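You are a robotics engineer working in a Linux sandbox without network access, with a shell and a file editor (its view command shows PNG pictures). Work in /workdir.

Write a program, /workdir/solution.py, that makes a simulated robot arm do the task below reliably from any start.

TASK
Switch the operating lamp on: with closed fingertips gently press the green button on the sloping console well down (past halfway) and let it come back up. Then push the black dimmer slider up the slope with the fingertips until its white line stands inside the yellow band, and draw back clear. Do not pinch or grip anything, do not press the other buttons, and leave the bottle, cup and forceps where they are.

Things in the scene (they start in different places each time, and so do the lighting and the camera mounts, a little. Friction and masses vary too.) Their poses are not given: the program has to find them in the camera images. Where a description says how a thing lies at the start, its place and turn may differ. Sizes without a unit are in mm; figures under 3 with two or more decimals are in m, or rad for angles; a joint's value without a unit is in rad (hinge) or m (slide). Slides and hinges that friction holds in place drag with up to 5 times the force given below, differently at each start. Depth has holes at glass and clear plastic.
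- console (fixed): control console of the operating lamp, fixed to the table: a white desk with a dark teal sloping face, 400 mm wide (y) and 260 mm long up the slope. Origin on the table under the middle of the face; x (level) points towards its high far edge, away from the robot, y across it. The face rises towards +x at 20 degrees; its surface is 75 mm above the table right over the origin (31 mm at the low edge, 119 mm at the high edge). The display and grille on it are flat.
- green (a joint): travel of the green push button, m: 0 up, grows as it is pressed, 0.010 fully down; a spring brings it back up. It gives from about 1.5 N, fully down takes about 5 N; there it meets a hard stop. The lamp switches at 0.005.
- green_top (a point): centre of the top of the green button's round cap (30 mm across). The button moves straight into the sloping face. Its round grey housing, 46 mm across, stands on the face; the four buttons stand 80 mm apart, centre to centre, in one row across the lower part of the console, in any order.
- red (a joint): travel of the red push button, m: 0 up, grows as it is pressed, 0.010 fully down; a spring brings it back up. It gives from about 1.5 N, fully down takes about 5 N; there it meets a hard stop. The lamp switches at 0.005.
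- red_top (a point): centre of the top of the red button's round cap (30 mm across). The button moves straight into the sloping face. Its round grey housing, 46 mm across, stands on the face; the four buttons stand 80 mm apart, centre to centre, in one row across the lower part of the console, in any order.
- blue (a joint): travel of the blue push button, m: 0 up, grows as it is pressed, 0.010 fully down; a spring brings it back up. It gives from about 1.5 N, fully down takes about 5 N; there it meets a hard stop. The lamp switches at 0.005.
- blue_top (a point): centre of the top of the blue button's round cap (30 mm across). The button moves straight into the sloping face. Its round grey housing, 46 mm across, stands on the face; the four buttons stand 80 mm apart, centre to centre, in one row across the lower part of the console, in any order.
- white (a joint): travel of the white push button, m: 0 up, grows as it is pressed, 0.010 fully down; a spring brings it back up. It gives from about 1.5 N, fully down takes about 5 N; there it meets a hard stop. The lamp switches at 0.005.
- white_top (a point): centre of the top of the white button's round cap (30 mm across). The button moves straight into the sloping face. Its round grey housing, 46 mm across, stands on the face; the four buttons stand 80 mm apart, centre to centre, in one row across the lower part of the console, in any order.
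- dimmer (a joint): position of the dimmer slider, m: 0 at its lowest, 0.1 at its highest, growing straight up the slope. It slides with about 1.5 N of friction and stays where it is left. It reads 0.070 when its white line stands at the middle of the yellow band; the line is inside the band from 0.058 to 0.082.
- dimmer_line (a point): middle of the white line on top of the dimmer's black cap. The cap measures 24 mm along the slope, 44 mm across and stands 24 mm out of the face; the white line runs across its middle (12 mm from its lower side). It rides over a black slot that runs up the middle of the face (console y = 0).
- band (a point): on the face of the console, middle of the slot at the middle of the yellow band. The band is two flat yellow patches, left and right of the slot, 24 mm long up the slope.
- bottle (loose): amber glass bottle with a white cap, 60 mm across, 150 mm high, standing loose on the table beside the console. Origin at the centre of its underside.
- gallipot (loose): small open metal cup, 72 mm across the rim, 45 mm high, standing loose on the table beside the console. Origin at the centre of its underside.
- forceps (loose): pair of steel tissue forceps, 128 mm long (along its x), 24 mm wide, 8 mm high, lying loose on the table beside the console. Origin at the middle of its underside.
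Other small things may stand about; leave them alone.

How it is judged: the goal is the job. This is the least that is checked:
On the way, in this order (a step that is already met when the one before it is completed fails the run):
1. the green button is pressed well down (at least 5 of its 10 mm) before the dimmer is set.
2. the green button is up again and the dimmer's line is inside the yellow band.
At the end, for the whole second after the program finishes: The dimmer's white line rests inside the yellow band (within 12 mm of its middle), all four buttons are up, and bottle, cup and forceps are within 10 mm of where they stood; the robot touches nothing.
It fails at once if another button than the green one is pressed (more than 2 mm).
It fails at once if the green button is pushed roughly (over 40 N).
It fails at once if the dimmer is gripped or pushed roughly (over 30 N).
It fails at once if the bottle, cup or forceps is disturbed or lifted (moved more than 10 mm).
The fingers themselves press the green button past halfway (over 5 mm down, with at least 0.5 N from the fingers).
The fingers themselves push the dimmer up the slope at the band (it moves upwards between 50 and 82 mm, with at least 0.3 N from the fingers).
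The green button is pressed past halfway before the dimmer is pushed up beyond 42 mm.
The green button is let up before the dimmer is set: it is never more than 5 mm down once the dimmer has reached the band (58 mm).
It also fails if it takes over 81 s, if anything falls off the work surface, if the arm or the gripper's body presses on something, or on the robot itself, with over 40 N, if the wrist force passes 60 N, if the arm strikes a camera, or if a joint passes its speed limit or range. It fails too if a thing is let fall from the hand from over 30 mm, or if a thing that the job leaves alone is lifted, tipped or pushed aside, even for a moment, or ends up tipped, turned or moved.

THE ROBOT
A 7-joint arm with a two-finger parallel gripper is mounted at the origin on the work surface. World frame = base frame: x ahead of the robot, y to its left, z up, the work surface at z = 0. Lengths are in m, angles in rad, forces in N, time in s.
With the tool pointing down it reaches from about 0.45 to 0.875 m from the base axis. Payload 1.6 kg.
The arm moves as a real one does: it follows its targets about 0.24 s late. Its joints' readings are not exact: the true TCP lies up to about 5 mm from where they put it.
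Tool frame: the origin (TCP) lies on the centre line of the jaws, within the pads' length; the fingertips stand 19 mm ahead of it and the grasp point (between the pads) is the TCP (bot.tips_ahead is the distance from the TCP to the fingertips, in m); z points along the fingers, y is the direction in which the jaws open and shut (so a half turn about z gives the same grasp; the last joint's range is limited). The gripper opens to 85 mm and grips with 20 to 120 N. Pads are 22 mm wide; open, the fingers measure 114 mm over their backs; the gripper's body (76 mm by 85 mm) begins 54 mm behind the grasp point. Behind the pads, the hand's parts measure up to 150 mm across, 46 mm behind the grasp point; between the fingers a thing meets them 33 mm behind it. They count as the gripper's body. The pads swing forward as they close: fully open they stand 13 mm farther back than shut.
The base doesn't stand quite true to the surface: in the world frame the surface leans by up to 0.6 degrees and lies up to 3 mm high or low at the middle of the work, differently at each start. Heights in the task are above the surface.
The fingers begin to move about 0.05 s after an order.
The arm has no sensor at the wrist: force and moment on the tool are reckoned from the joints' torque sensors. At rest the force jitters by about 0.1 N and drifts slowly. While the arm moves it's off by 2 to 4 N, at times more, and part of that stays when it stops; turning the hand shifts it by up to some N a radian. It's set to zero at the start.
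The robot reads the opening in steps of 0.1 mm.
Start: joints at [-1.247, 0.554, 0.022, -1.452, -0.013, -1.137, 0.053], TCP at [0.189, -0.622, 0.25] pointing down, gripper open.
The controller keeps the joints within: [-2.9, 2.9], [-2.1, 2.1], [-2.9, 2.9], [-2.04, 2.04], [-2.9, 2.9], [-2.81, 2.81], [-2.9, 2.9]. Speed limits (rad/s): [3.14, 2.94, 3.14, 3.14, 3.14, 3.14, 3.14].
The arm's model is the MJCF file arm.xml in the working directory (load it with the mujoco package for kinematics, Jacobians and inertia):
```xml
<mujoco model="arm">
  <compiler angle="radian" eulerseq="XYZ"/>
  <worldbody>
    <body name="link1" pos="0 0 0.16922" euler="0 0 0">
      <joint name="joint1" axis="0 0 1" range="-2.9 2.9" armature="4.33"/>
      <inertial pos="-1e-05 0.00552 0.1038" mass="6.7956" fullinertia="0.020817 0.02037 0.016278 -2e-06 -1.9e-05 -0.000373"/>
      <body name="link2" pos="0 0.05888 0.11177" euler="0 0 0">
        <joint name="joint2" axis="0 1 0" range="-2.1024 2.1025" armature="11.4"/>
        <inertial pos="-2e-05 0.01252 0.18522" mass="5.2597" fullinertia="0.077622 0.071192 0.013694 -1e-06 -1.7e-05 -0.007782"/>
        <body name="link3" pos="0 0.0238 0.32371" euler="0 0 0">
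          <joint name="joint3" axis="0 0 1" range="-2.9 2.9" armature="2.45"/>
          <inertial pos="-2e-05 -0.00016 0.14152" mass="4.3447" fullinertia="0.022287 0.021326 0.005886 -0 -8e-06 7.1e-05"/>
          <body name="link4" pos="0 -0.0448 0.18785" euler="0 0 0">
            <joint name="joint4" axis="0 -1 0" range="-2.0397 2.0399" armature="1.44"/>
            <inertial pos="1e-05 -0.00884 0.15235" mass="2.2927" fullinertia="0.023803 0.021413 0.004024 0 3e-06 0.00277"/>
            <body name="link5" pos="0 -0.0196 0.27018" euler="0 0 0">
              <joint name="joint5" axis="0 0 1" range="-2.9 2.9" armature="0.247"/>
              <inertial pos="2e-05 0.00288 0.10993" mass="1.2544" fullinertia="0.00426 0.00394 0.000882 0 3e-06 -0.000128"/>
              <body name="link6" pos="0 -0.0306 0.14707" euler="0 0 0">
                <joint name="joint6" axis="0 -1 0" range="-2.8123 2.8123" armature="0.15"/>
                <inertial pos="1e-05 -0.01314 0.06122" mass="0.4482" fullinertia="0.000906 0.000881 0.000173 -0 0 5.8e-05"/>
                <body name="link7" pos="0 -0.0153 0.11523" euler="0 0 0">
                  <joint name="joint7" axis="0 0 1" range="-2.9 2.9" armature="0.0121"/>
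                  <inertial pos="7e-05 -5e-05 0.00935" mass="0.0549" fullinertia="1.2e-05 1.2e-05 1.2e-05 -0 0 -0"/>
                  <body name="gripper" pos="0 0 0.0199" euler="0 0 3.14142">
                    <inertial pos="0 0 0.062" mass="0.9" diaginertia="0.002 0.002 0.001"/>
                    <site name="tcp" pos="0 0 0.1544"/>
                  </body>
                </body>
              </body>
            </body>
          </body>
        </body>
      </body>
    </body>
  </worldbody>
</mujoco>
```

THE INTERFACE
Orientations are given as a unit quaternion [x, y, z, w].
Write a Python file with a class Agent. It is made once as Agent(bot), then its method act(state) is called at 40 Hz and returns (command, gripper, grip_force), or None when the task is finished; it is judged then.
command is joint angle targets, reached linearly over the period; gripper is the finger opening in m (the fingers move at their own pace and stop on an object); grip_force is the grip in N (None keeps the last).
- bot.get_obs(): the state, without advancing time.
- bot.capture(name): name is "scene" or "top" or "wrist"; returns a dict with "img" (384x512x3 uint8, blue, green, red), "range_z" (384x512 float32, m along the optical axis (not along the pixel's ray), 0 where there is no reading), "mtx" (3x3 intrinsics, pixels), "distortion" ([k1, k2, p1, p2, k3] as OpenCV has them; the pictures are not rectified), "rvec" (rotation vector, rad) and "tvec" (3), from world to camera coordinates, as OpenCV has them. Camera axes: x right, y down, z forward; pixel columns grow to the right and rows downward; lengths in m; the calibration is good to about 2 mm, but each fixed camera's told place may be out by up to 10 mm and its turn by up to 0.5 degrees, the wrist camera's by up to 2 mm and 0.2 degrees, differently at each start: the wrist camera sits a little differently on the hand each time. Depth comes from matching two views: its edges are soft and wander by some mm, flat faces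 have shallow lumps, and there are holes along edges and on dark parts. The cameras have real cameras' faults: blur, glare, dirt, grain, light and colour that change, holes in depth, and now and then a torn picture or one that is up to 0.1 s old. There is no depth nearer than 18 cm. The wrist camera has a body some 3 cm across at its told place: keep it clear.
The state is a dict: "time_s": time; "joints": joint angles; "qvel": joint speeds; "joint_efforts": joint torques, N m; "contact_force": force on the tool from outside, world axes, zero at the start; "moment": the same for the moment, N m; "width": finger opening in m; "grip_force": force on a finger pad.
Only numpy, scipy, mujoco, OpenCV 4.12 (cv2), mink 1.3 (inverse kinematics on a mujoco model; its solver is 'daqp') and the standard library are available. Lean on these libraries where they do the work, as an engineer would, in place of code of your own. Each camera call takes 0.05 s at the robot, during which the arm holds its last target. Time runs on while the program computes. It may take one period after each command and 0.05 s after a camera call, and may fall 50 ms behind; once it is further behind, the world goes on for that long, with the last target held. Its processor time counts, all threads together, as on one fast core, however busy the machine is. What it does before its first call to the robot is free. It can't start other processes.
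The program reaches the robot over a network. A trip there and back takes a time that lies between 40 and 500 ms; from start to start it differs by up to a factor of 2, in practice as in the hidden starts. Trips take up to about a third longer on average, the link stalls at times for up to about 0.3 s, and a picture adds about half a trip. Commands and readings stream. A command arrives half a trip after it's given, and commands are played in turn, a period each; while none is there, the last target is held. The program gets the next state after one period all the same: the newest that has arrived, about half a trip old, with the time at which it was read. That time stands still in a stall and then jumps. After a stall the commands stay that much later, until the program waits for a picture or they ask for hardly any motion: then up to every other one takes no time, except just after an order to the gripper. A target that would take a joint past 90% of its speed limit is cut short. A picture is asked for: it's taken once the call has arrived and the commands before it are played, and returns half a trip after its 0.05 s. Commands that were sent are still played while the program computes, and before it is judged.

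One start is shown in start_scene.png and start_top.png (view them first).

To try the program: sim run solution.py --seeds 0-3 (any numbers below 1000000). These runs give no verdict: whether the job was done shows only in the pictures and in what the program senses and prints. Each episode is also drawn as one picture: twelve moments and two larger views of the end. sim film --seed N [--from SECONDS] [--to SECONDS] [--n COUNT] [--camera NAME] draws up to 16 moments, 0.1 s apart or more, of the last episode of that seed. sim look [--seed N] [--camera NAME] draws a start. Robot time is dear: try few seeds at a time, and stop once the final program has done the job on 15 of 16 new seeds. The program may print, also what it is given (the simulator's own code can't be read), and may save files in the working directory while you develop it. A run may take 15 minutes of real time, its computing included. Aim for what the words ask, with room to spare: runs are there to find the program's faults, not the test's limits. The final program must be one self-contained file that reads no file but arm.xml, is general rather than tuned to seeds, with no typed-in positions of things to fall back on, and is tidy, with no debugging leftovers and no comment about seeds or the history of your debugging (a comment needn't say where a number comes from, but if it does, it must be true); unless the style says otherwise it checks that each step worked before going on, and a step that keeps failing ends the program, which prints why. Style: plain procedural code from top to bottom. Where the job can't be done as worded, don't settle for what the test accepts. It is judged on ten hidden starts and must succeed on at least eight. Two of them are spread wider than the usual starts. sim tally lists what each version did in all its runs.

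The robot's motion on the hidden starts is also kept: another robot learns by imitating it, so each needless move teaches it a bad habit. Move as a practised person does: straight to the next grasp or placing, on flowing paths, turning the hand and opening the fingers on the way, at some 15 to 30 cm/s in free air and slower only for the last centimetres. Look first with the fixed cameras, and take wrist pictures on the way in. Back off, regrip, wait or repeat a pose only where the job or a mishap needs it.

View /workdir/start_scene.png

View /workdir/start_top.png

```bash
cd /workdir; ls -la; sim --help; sim run --help; sim look --help; sim film --help; nproc
```

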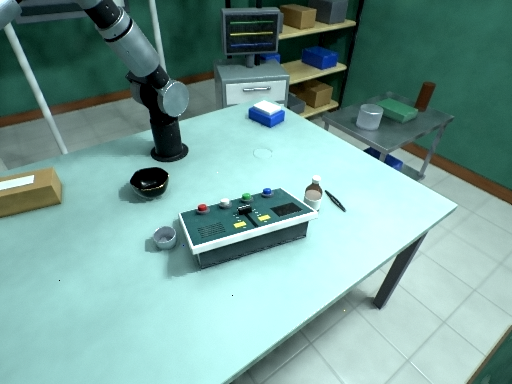

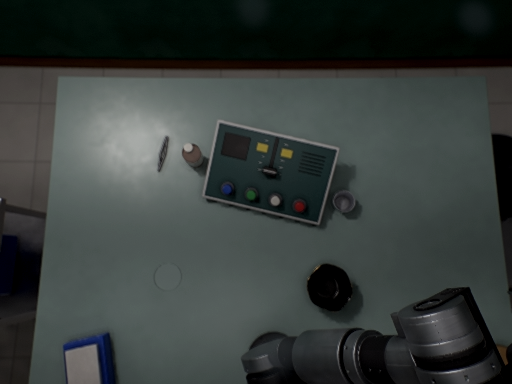

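```text
total 472
drwxr-xr-x  3 agent agent   4096 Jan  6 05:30 .
drwxr-xr-x 23 root  root    4096 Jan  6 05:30 ..
-rw-r--r--  1 agent agent   2410 Jan  1  1970 arm.xml
drwxr-xr-x  2 agent agent   4096 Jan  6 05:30 pics
-rw-r--r--  1 agent agent 270579 Jan  1  1970 start_scene.png
-rw-r--r--  1 agent agent 190417 Jan  1  1970 start_top.png
usage: sim [-h] {run,look,film,tally} ...

positional arguments:
  {run,look,film,tally}

options:
  -h, --help            show this help message and exit
usage: sim run [-h] [--seeds SEEDS] [--film] program

positional arguments:
  program

options:
  -h, --help     show this help message and exit
  --seeds SEEDS
  --film
usage: sim look [-h] [--seed SEED] [--camera CAMERA]

options:
  -h, --help       show this help message and exit
  --seed SEED
  --camera CAMERA
usage: sim film [-h] [--seed SEED] [--from START] [--to STOP] [--n N]
                [--camera CAMERA]

options:
  -h, --help       show this help message and exit
  --seed SEED
  --from START
  --to STOP
  --n N
  --camera CAMERA
4
```

```bash
cd /workdir; for s in 1 2 3 4 5 6; do sim look --seed $s --camera top; done; sim look --seed 1 --camera wrist; ls pics; sim tally
```

```text
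picture: /workdir/pics/look_1.png
picture: /workdir/pics/look_2.png
picture: /workdir/pics/look_3.png
picture: /workdir/pics/look_4.png
picture: /workdir/pics/look_5.png
picture: /workdir/pics/look_6.png
picture: /workdir/pics/look_7.png
look_1.png
look_2.png
look_3.png
look_4.png
look_5.png
look_6.png
look_7.png
no runs yet
```

```bash
cd /workdir; python3 -c "
import cv2,numpy as np
I=[cv2.imread(f'pics/look_{i}.png') for i in range(1,8)]
print([i.shape for i in I])
I=[cv2.resize(i,(512,384)) for i in I]+[np.zeros((384,512,3),np.uint8)]*2
cv2.imwrite('/tmp/m.png',np.vstack([np.hstack(I[k:k+3]) for k in (0,3,6)]))"
```

View /tmp/m.png

```text
[(384, 512, 3), (384, 512, 3), (384, 512, 3), (384, 512, 3), (384, 512, 3), (384, 512, 3), (384, 512, 3)]
```

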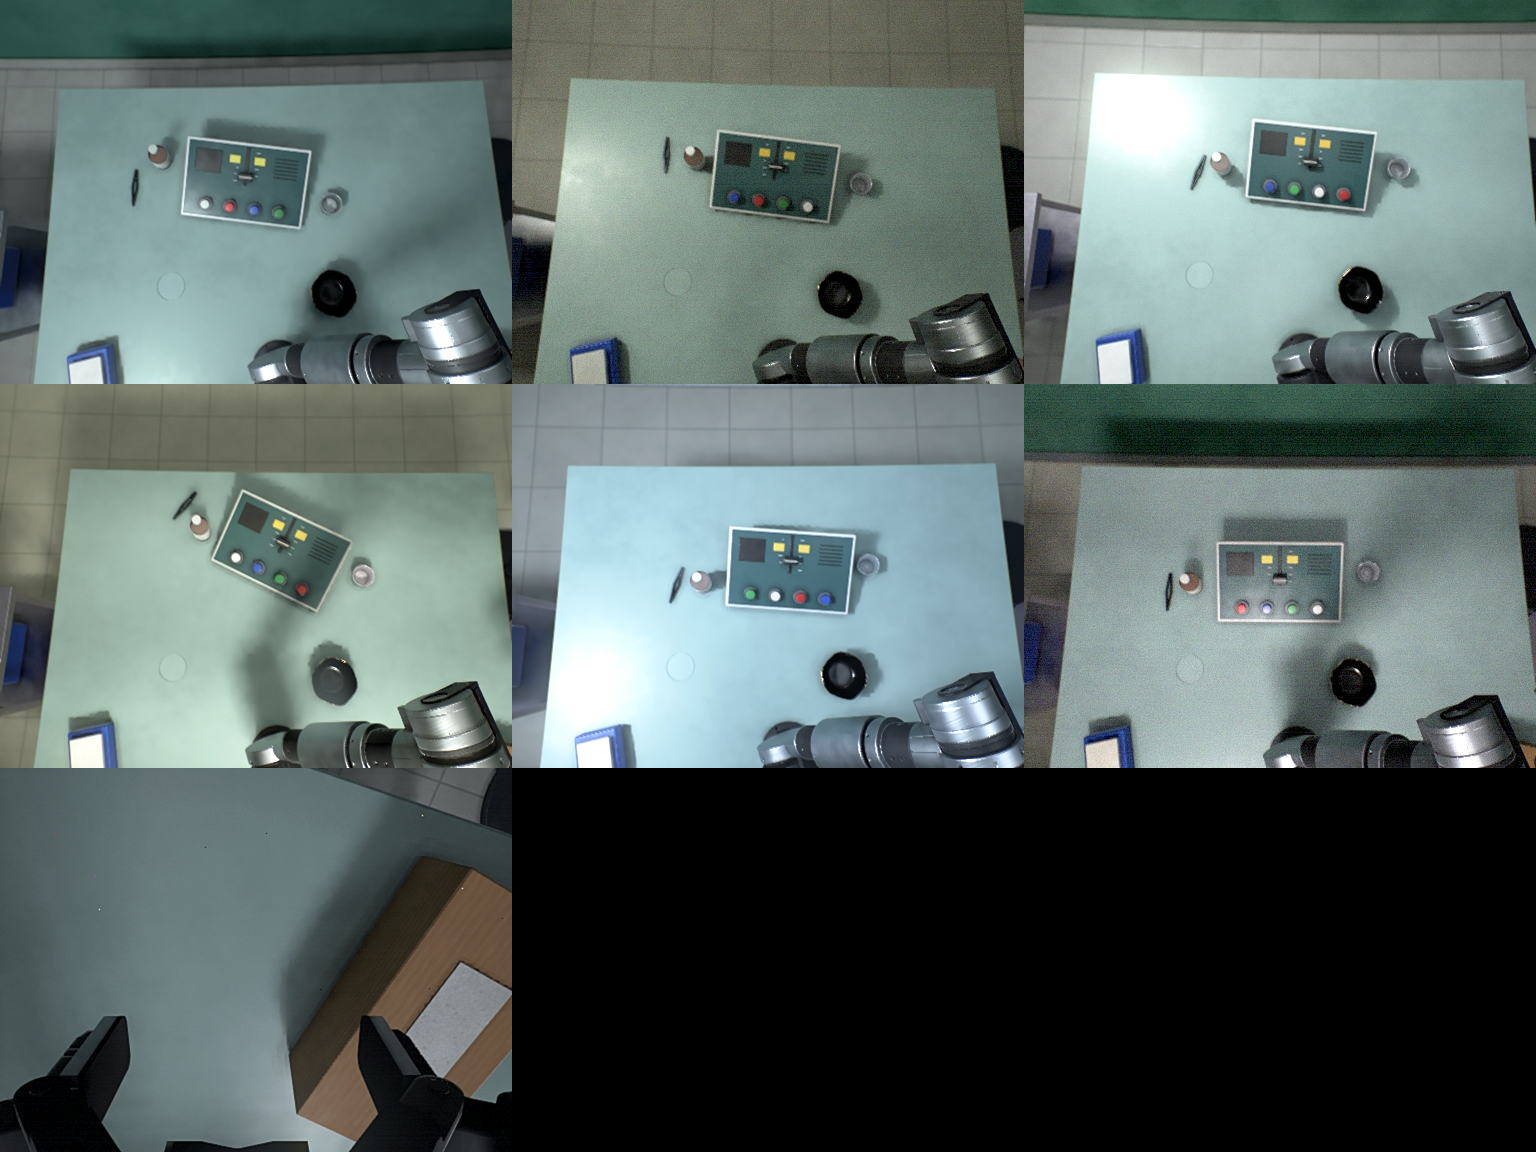

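```bash
cd /workdir; mkdir -p data; cat > grab.py <<'E'
import numpy as np, pickle, time, os
class Agent:
    def __init__(s,bot): s.bot=bot
    def act(s,st):
        d={'st':st}
        print(st, s.bot.tips_ahead, [a for a in dir(s.bot) if a[0]!='_'])
        for n in ('top','scene','wrist'):
            d[n]=s.bot.capture(n); print(n,s.bot.get_obs()['time_s'], list(d[n]))
        pickle.dump(d,open(f'data/g{len(os.listdir("data"))}.pkl','wb'))
        return None
E
sim run grab.py --seeds 1-6; ls data
```

```text
seed 1: ran (3.25 s)
  peaks (forces smoothed over 0.04 s; joint_speed as a share of its limit): {'wrist_N': 0.02, 'joint_speed': 0.0}
  printed:
    {'time_s': 0.0, 'joints': array([-1.24681501,  0.55371765,  0.02246103, -1.45154036, -0.01292522,
           -1.13656615,  0.0527994 ]), 'qvel': array([-0.00187256, -0.00012574,  0.00260088,  0.00201126,  0.0015939 ,
            0.00150967,  0.00103039]), 'joint_efforts': array([ 3.18298017e-01, -4.58147133e+01, -1.55601492e+00,  1.42484541e+01,
           -5.11485034e-01, -2.39977709e-02,  4.71785194e-03]), 'contact_force': array([0., 0., 0.]), 'moment': array([ 0.00437553, -0.010011  ,  0.00296186]), 'grip_force': 0.0, 'width': 0.0854} 0.019 ['IKError', 'capture', 'get_obs', 'tips_ahead']
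    top 0.4417 ['img', 'range_z', 'mtx', 'distortion', 'rvec', 'tvec']
    scene 1.0667 ['img', 'range_z', 'mtx', 'distortion', 'rvec', 'tvec']
    wrist 1.675 ['img', 'range_z', 'mtx', 'distortion', 'rvec', 'tvec']
seed 2: ran (2.97 s)
  peaks (forces smoothed over 0.04 s; joint_speed as a share of its limit): {'wrist_N': 0.02, 'joint_speed': 0.0}
  printed:
    {'time_s': 0.0, 'joints': array([-1.24678805,  0.55371743,  0.02246885, -1.45153875, -0.0129236 ,
           -1.13656676,  0.05280044]), 'qvel': array([ 0.00143193,  0.00082681,  0.00134359, -0.00180832,  0.00071934,
            0.00070434,  0.00028754]), 'joint_efforts': array([-2.13497621e-01, -4.56701078e+01, -1.73129218e+00,  1.42735476e+01,
           -5.37361904e-01, -1.84056161e-02, -8.22471813e-04]), 'contact_force': array([0., 0., 0.]), 'moment': array([ 0.00110196,  0.005749  , -0.00313112]), 'grip_force': 0.0, 'width': 0.0854} 0.019 ['IKError', 'capture', 'get_obs', 'tips_ahead']
    top 0.3583 ['img', 'range_z', 'mtx', 'distortion', 'rvec', 'tvec']
    scene 0.9417 ['img', 'range_z', 'mtx', 'distortion', 'rvec', 'tvec']
    wrist 1.4917 ['img', 'range_z', 'mtx', 'distortion', 'rvec', 'tvec']
seed 3: ran (2.6 s)
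  peaks (forces smoothed over 0.04 s; joint_speed as a share of its limit): {'wrist_N': 0.02, 'joint_speed': 0.0}
  printed:
    {'time_s': 0.0, 'joints': array([-1.24677963,  0.55371748,  0.0224685 , -1.45153922, -0.01291814,
           -1.13656692,  0.05280093]), 'qvel': array([ 0.00022027,  0.00126056, -0.00078857, -0.00079083, -0.00014207,
           -0.00195689, -0.00020398]), 'joint_efforts': array([-6.01398208e-01, -4.59165832e+01, -1.83545883e+00,  1.42168049e+01,
           -5.47561552e-01, -2.60105319e-02,  5.76039234e-03]), 'contact_force': array([0., 0., 0.]), 'moment': array([-0.0029121 , -0.00404835, -0.00619063]), 'grip_force': 0.0, 'width': 0.0854} 0.019 ['IKError', 'capture', 'get_obs', 'tips_ahead']
    top 0.3083 ['img', 'range_z', 'mtx', 'distortion', 'rvec', 'tvec']
    scene 0.7 ['img', 'range_z', 'mtx', 'distortion', 'rvec', 'tvec']
    wrist 1.1583 ['img', 'range_z', 'mtx', 'distortion', 'rvec', 'tvec']
seed 4: ran (2.82 s)
  peaks (forces smoothed over 0.04 s; joint_speed as a share of its limit): {'wrist_N': 0.03, 'joint_speed': 0.0}
  printed:
    {'time_s': 0.0, 'joints': array([-1.24681167,  0.55371451,  0.02246296, -1.45252713, -0.01292436,
           -1.13656663,  0.05279728]), 'qvel': array([-0.00078941, -0.00094967, -0.00104149,  0.00020427,  0.00099033,
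            0.00067426, -0.00020348]), 'joint_efforts': array([ 2.54728145e-01, -4.58861405e+01, -1.59635065e+00,  1.26092811e+01,
           -5.19724724e-01, -2.24103201e-02, -2.07227286e-03]), 'contact_force': array([0., 0., 0.]), 'moment': array([ 0.01149858, -0.00825876,  0.01234816]), 'grip_force': 0.0, 'width': 0.0854} 0.019 ['IKError', 'capture', 'get_obs', 'tips_ahead']
    top 0.3667 ['img', 'range_z', 'mtx', 'distortion', 'rvec', 'tvec']
    scene 0.9417 ['img', 'range_z', 'mtx', 'distortion', 'rvec', 'tvec']
    wrist 1.3833 ['img', 'range_z', 'mtx', 'distortion', 'rvec', 'tvec']
seed 5: ran (3.28 s)
  peaks (forces smoothed over 0.04 s; joint_speed as a share of its limit): {'wrist_N': 0.03, 'joint_speed': 0.0}
  printed:
    {'time_s': 0.0, 'joints': array([-1.2467912 ,  0.55371379,  0.02246676, -1.4525353 , -0.01292128,
           -1.13657102,  0.05279688]), 'qvel': array([-0.00112212, -0.00209485,  0.00067615, -0.00015114,  0.00081542,
           -0.00273812, -0.00120373]), 'joint_efforts': array([-1.71517033e-01, -4.55812655e+01, -1.69920547e+00,  1.26629953e+01,
           -5.38831407e-01, -1.55597480e-02,  6.85651455e-03]), 'contact_force': array([0., 0., 0.]), 'moment': array([-0.00097176,  0.0026011 ,  0.00416959]), 'grip_force': 0.0, 'width': 0.0854} 0.019 ['IKError', 'capture', 'get_obs', 'tips_ahead']
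    top 0.5333 ['img', 'range_z', 'mtx', 'distortion', 'rvec', 'tvec']
    scene 1.1333 ['img', 'range_z', 'mtx', 'distortion', 'rvec', 'tvec']
    wrist 1.7583 ['img', 'range_z', 'mtx', 'distortion', 'rvec', 'tvec']
seed 6: ran (2.95 s)
  peaks (forces smoothed over 0.04 s; joint_speed as a share of its limit): {'wrist_N': 0.02, 'joint_speed': 0.0}
  printed:
    {'time_s': 0.0, 'joints': array([-1.24681257,  0.55371331,  0.02246233, -1.45253097, -0.0129269 ,
           -1.13656526,  0.05279952]), 'qvel': array([ 0.00012904, -0.00104865, -0.00115749,  0.00072546,  0.00043493,
           -0.00069991, -0.00028183]), 'joint_efforts': array([ 2.30934923e-01, -4.57361641e+01, -1.58076927e+00,  1.26377653e+01,
           -5.24364524e-01, -1.95338259e-02,  1.10286873e-03]), 'contact_force': array([0., 0., 0.]), 'moment': array([0.00505873, 0.00184093, 0.00234627]), 'grip_force': 0.0, 'width': 0.0854} 0.019 ['IKError', 'capture', 'get_obs', 'tips_ahead']
    top 0.3583 ['img', 'range_z', 'mtx', 'distortion', 'rvec', 'tvec']
    scene 0.875 ['img', 'range_z', 'mtx', 'distortion', 'rvec', 'tvec']
    wrist 1.5083 ['img', 'range_z', 'mtx', 'distortion', 'rvec', 'tvec']
6 run
g0.pkl
g1.pkl
g2.pkl
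g3.pkl
g4.pkl
g5.pkl
```

```bash
cd /workdir; cat > an1.py <<'E'
import pickle,numpy as np,cv2,mujoco
np.set_printoptions(precision=4,suppress=True,linewidth=150)
m=mujoco.MjModel.from_xml_path('arm.xml');dd=mujoco.MjData(m)
rows=[]
for i in range(6):
    d=pickle.load(open(f'data/g{i}.pkl','rb'))
    dd.qpos[:]=d['st']['joints'];mujoco.mj_kinematics(m,dd)
    Rt=dd.site_xmat[0].reshape(3,3);pt=dd.site_xpos[0]
    for n in('top','scene','wrist'):
        c=d[n];R=cv2.Rodrigues(np.array(c['rvec']))[0];p=-R.T@c['tvec']
        if n=='wrist': print('wrist in tool',Rt.T@(p-pt),(Rt.T@R.T).ravel())
        if i<2: print(n,p,np.array(c['mtx']).ravel(),c['distortion'])
    if i==0:print(Rt,pt)
    c=d['top'];R=cv2.Rodrigues(np.array(c['rvec']))[0];p=-R.T@c['tvec']
    # ortho height
    v,u=np.mgrid[:384,:512]
    xy=cv2.undistortPoints(np.c_[u.ravel(),v.ravel()].astype(float)[:,None],np.array(c['mtx']),np.array(c['distortion']))[:,0]
    P=(np.c_[xy,np.ones(len(xy))]*c['range_z'].reshape(-1,1))@R+p
    z=P[:,2].reshape(384,512); z[c['range_z']==0]=-1
    col=cv2.applyColorMap(np.clip((z+.02)/.18*255,0,255).astype(np.uint8),cv2.COLORMAP_JET);col[z==-1]=0
    rows.append(np.hstack([cv2.resize(a[90:250,150:390],None,fx=2,fy=2,interpolation=cv2.INTER_CUBIC) for a in (c['img'],col)]))
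cv2.imwrite('/tmp/m.png',np.hstack([np.vstack(rows[:3]),np.vstack(rows[3:])]))
E
python3 an1.py
```

View /tmp/m.png

```text
top [0.3086 0.0739 1.3449] [400.16   0.   253.18   0.   400.16 190.7    0.     0.     1.  ] [0.069 0.    0.    0.    0.   ]
scene [ 1.1922 -0.4129  0.7807] [304.576   0.    250.172   0.    304.272 190.58    0.      0.      1.   ] [0. 0. 0. 0. 0.]
wrist in tool [ 0.0767  0.0027 -0.1233] [-0.0008 -0.9537 -0.3007  1.     -0.0007 -0.0004  0.0001 -0.3007  0.9537]
wrist [ 0.2093 -0.696   0.3735] [394.696   0.    253.036   0.    394.696 173.66    0.      0.      1.   ] [0. 0. 0. 0. 0.]
[[ 0.2916 -0.9565  0.0001]
 [-0.9565 -0.2916  0.0001]
 [-0.0001 -0.0001 -1.    ]] [ 0.1896 -0.6217  0.2502]
top [0.307  0.085  1.3485] [400.16   0.   253.18   0.   400.16 190.7    0.     0.     1.  ] [0.069 0.    0.    0.    0.   ]
scene [ 1.1981 -0.4015  0.7737] [304.576   0.    250.172   0.    304.272 190.58    0.      0.      1.   ] [0. 0. 0. 0. 0.]
wrist in tool [ 0.0767  0.0027 -0.1233] [-0.0008 -0.9537 -0.3007  1.     -0.0007 -0.0004  0.0001 -0.3007  0.9537]
wrist [ 0.2093 -0.696   0.3735] [394.696   0.    253.036   0.    394.696 173.66    0.      0.      1.   ] [0. 0. 0. 0. 0.]
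wrist in tool [ 0.0767  0.0027 -0.1233] [-0.0008 -0.9537 -0.3007  1.     -0.0007 -0.0004  0.0001 -0.3007  0.9537]
wrist in tool [ 0.0767  0.0027 -0.1233] [-0.0008 -0.9537 -0.3008  1.     -0.0007 -0.0004  0.0001 -0.3008  0.9537]
wrist in tool [ 0.0767  0.0027 -0.1232] [-0.0008 -0.9537 -0.3008  1.     -0.0007 -0.0004  0.0001 -0.3008  0.9537]
wrist in tool [ 0.0767  0.0027 -0.1233] [-0.0008 -0.9537 -0.3008  1.     -0.0007 -0.0004  0.0001 -0.3008  0.9537]
```

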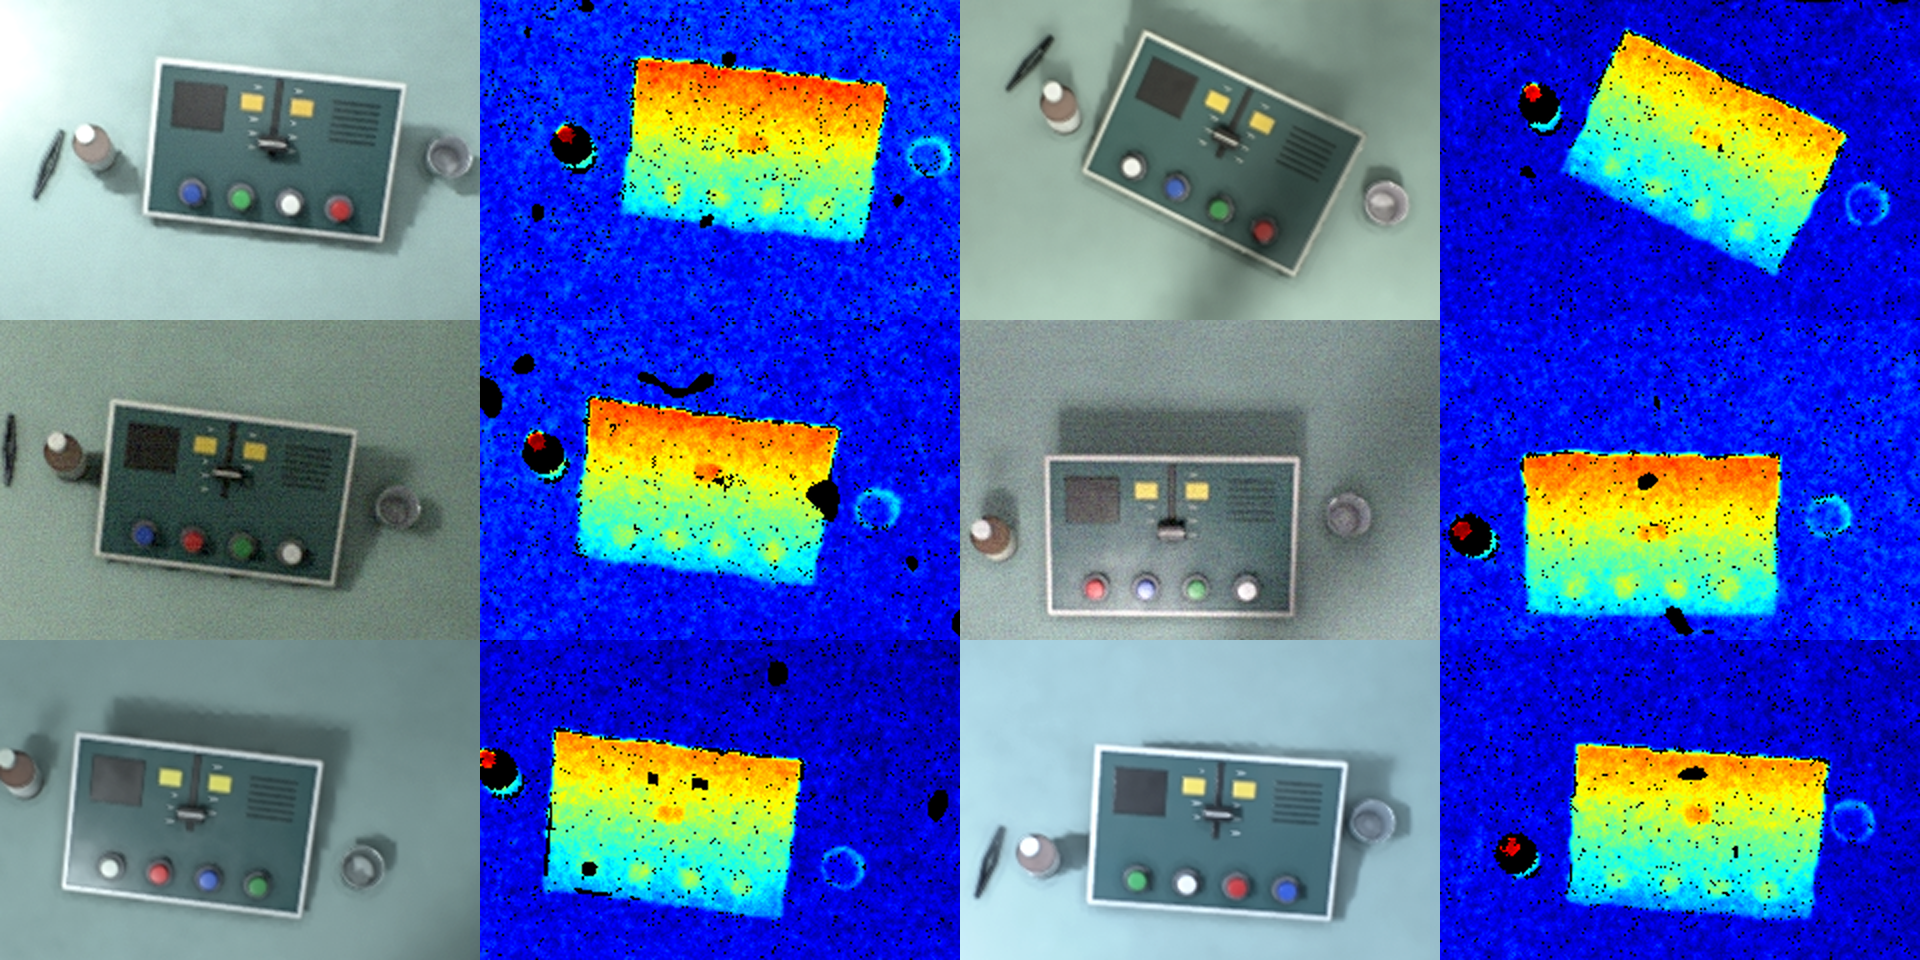

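```bash
cd /workdir; cat > an2.py <<'E'
import pickle,numpy as np,cv2
from scipy import ndimage
np.set_printoptions(precision=4,suppress=True,linewidth=150)
def cloud(c):
    R=cv2.Rodrigues(np.array(c['rvec']))[0];p=-R.T@c['tvec']
    v,u=np.mgrid[:384,:512]
    xy=cv2.undistortPoints(np.c_[u.ravel(),v.ravel()].astype(float)[:,None],np.array(c['mtx']),np.array(c['distortion']))[:,0]
    return ((np.c_[xy,np.ones(len(xy))]*c['range_z'].reshape(-1,1))@R+p).reshape(384,512,3)
def plane(P):
    k=np.ones(len(P),bool)
    for _ in range(5):
        c=P[k].mean(0);n=np.linalg.eigh(np.cov(P[k].T))[1][:,0];n*=np.sign(n[2]);r=(P-c)@n;k=abs(r)<2.5*1.48*np.median(abs(r))
    return c,n,r[k].std()
out=[]
for i in range(6):
    d=pickle.load(open(f'data/g{i}.pkl','rb'));c=d['top'];P=cloud(c);ok=c['range_z']>0
    t=ok&(abs(P[...,2])<.025)&(P[...,0]>.3)&(P[...,0]<.9)&(abs(P[...,1])<.5)
    tc,tn,ts=plane(P[t]);h=(P-tc)@tn
    m=ok&(h>.018)&(h<.14)&(P[...,0]>.25)
    m=ndimage.binary_opening(ndimage.binary_closing(m),iterations=4);L,n=ndimage.label(m);k=np.argmax(np.bincount(L.ravel())[1:])+1
    Q=P[(L==k)&ok];fc,fn,fs=plane(Q)
    Q=Q[abs((Q-fc)@fn)<.008]
    (cx,cy),(w,l),a=cv2.minAreaRect(Q[:,:2].astype(np.float32))
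    if w>l:w,l,a=l,w,a-90
    a=(a+90)%180-90
    print(i,'table',tc,tn,round(ts,4),'face',fn,np.degrees(np.arccos(fn[2])).round(1),np.degrees(np.arctan2(-fn[1],-fn[0])).round(1),round(fs,4),np.array([cx,cy,w,l,a]))
    a=np.radians(a);ey=np.array([-np.sin(a),np.cos(a),0]);s=np.radians(20);ex=np.array([np.cos(a)*np.cos(s),np.sin(a)*np.cos(s),np.sin(s)])
    o=np.array([cx,cy,fc[2]-(fn[0]*(cx-fc[0])+fn[1]*(cy-fc[1]))/fn[2]]);print('   o',o,(o-tc)@tn)
    X,Y=np.meshgrid(np.arange(150,-150,-1)*1e-3,np.arange(220,-220,-1)*1e-3,indexing='ij')
    W=o+X[...,None]*ex+Y[...,None]*ey
    uv=cv2.projectPoints(W.reshape(-1,3),np.array(c['rvec']),np.array(c['tvec']),np.array(c['mtx']),np.array(c['distortion']))[0].reshape(300,440,2).astype(np.float32)
    out.append(cv2.remap(c['img'],uv,None,cv2.INTER_CUBIC))
cv2.imwrite('/tmp/m.png',np.vstack([np.hstack(out[:3]),np.hstack(out[3:])]))
E
python3 an2.py
```

View /tmp/m.png

```text
0 table [ 0.5763 -0.0024  0.0074] [-0.0083  0.0025  1.    ] 0.0048 face [-0.3495  0.0342  0.9363] 20.6 -5.6 0.0048 [ 0.6122 -0.0169  0.2439  0.3988 -6.3637]
   o [ 0.6122 -0.0169  0.0831] 0.07535645346598137
1 table [ 0.5742 -0.0048  0.0039] [-0.0056 -0.0086  0.9999] 0.0048 face [-0.3423  0.0277  0.9392] 20.1 -4.6 0.0048 [ 0.6018  0.0399  0.2449  0.3973 -6.329 ]
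   o [0.6018 0.0399 0.0801] 0.07566695197043928
2 table [ 0.5832 -0.0318 -0.0043] [ 0.0115 -0.007   0.9999] 0.0048 face [-0.3244  0.0415  0.945 ] 19.1 -7.3 0.0048 [ 0.5712  0.1115  0.2453  0.393  -8.6376]
   o [0.5712 0.1115 0.0727] 0.07584977168091585
3 table [ 0.5683 -0.006  -0.0037] [0.0092 0.0013 1.    ] 0.0048 face [-0.2959  0.148   0.9437] 19.3 -26.6 0.005 [  0.6296  -0.0017   0.2437   0.3967 -25.8967]
   o [ 0.6296 -0.0017  0.0718] 0.07599531050337621
4 table [ 0.5999 -0.0199  0.0055] [0.0053 0.0043 1.    ] 0.0047 face [-0.3308  0.0042  0.9437] 19.3 -0.7 0.0048 [0.5304 0.0538 0.2455 0.398  0.7831]
   o [0.5304 0.0538 0.0823] 0.07668146307357754
5 table [ 0.5925  0.0067 -0.0041] [-0.0001 -0.009   1.    ] 0.0048 face [-0.3378  0.0237  0.9409] 19.8 -4.0 0.0047 [ 0.552  -0.0119  0.2439  0.3974 -5.0702]
   o [ 0.552  -0.0119  0.0721] 0.07631500135134427
```

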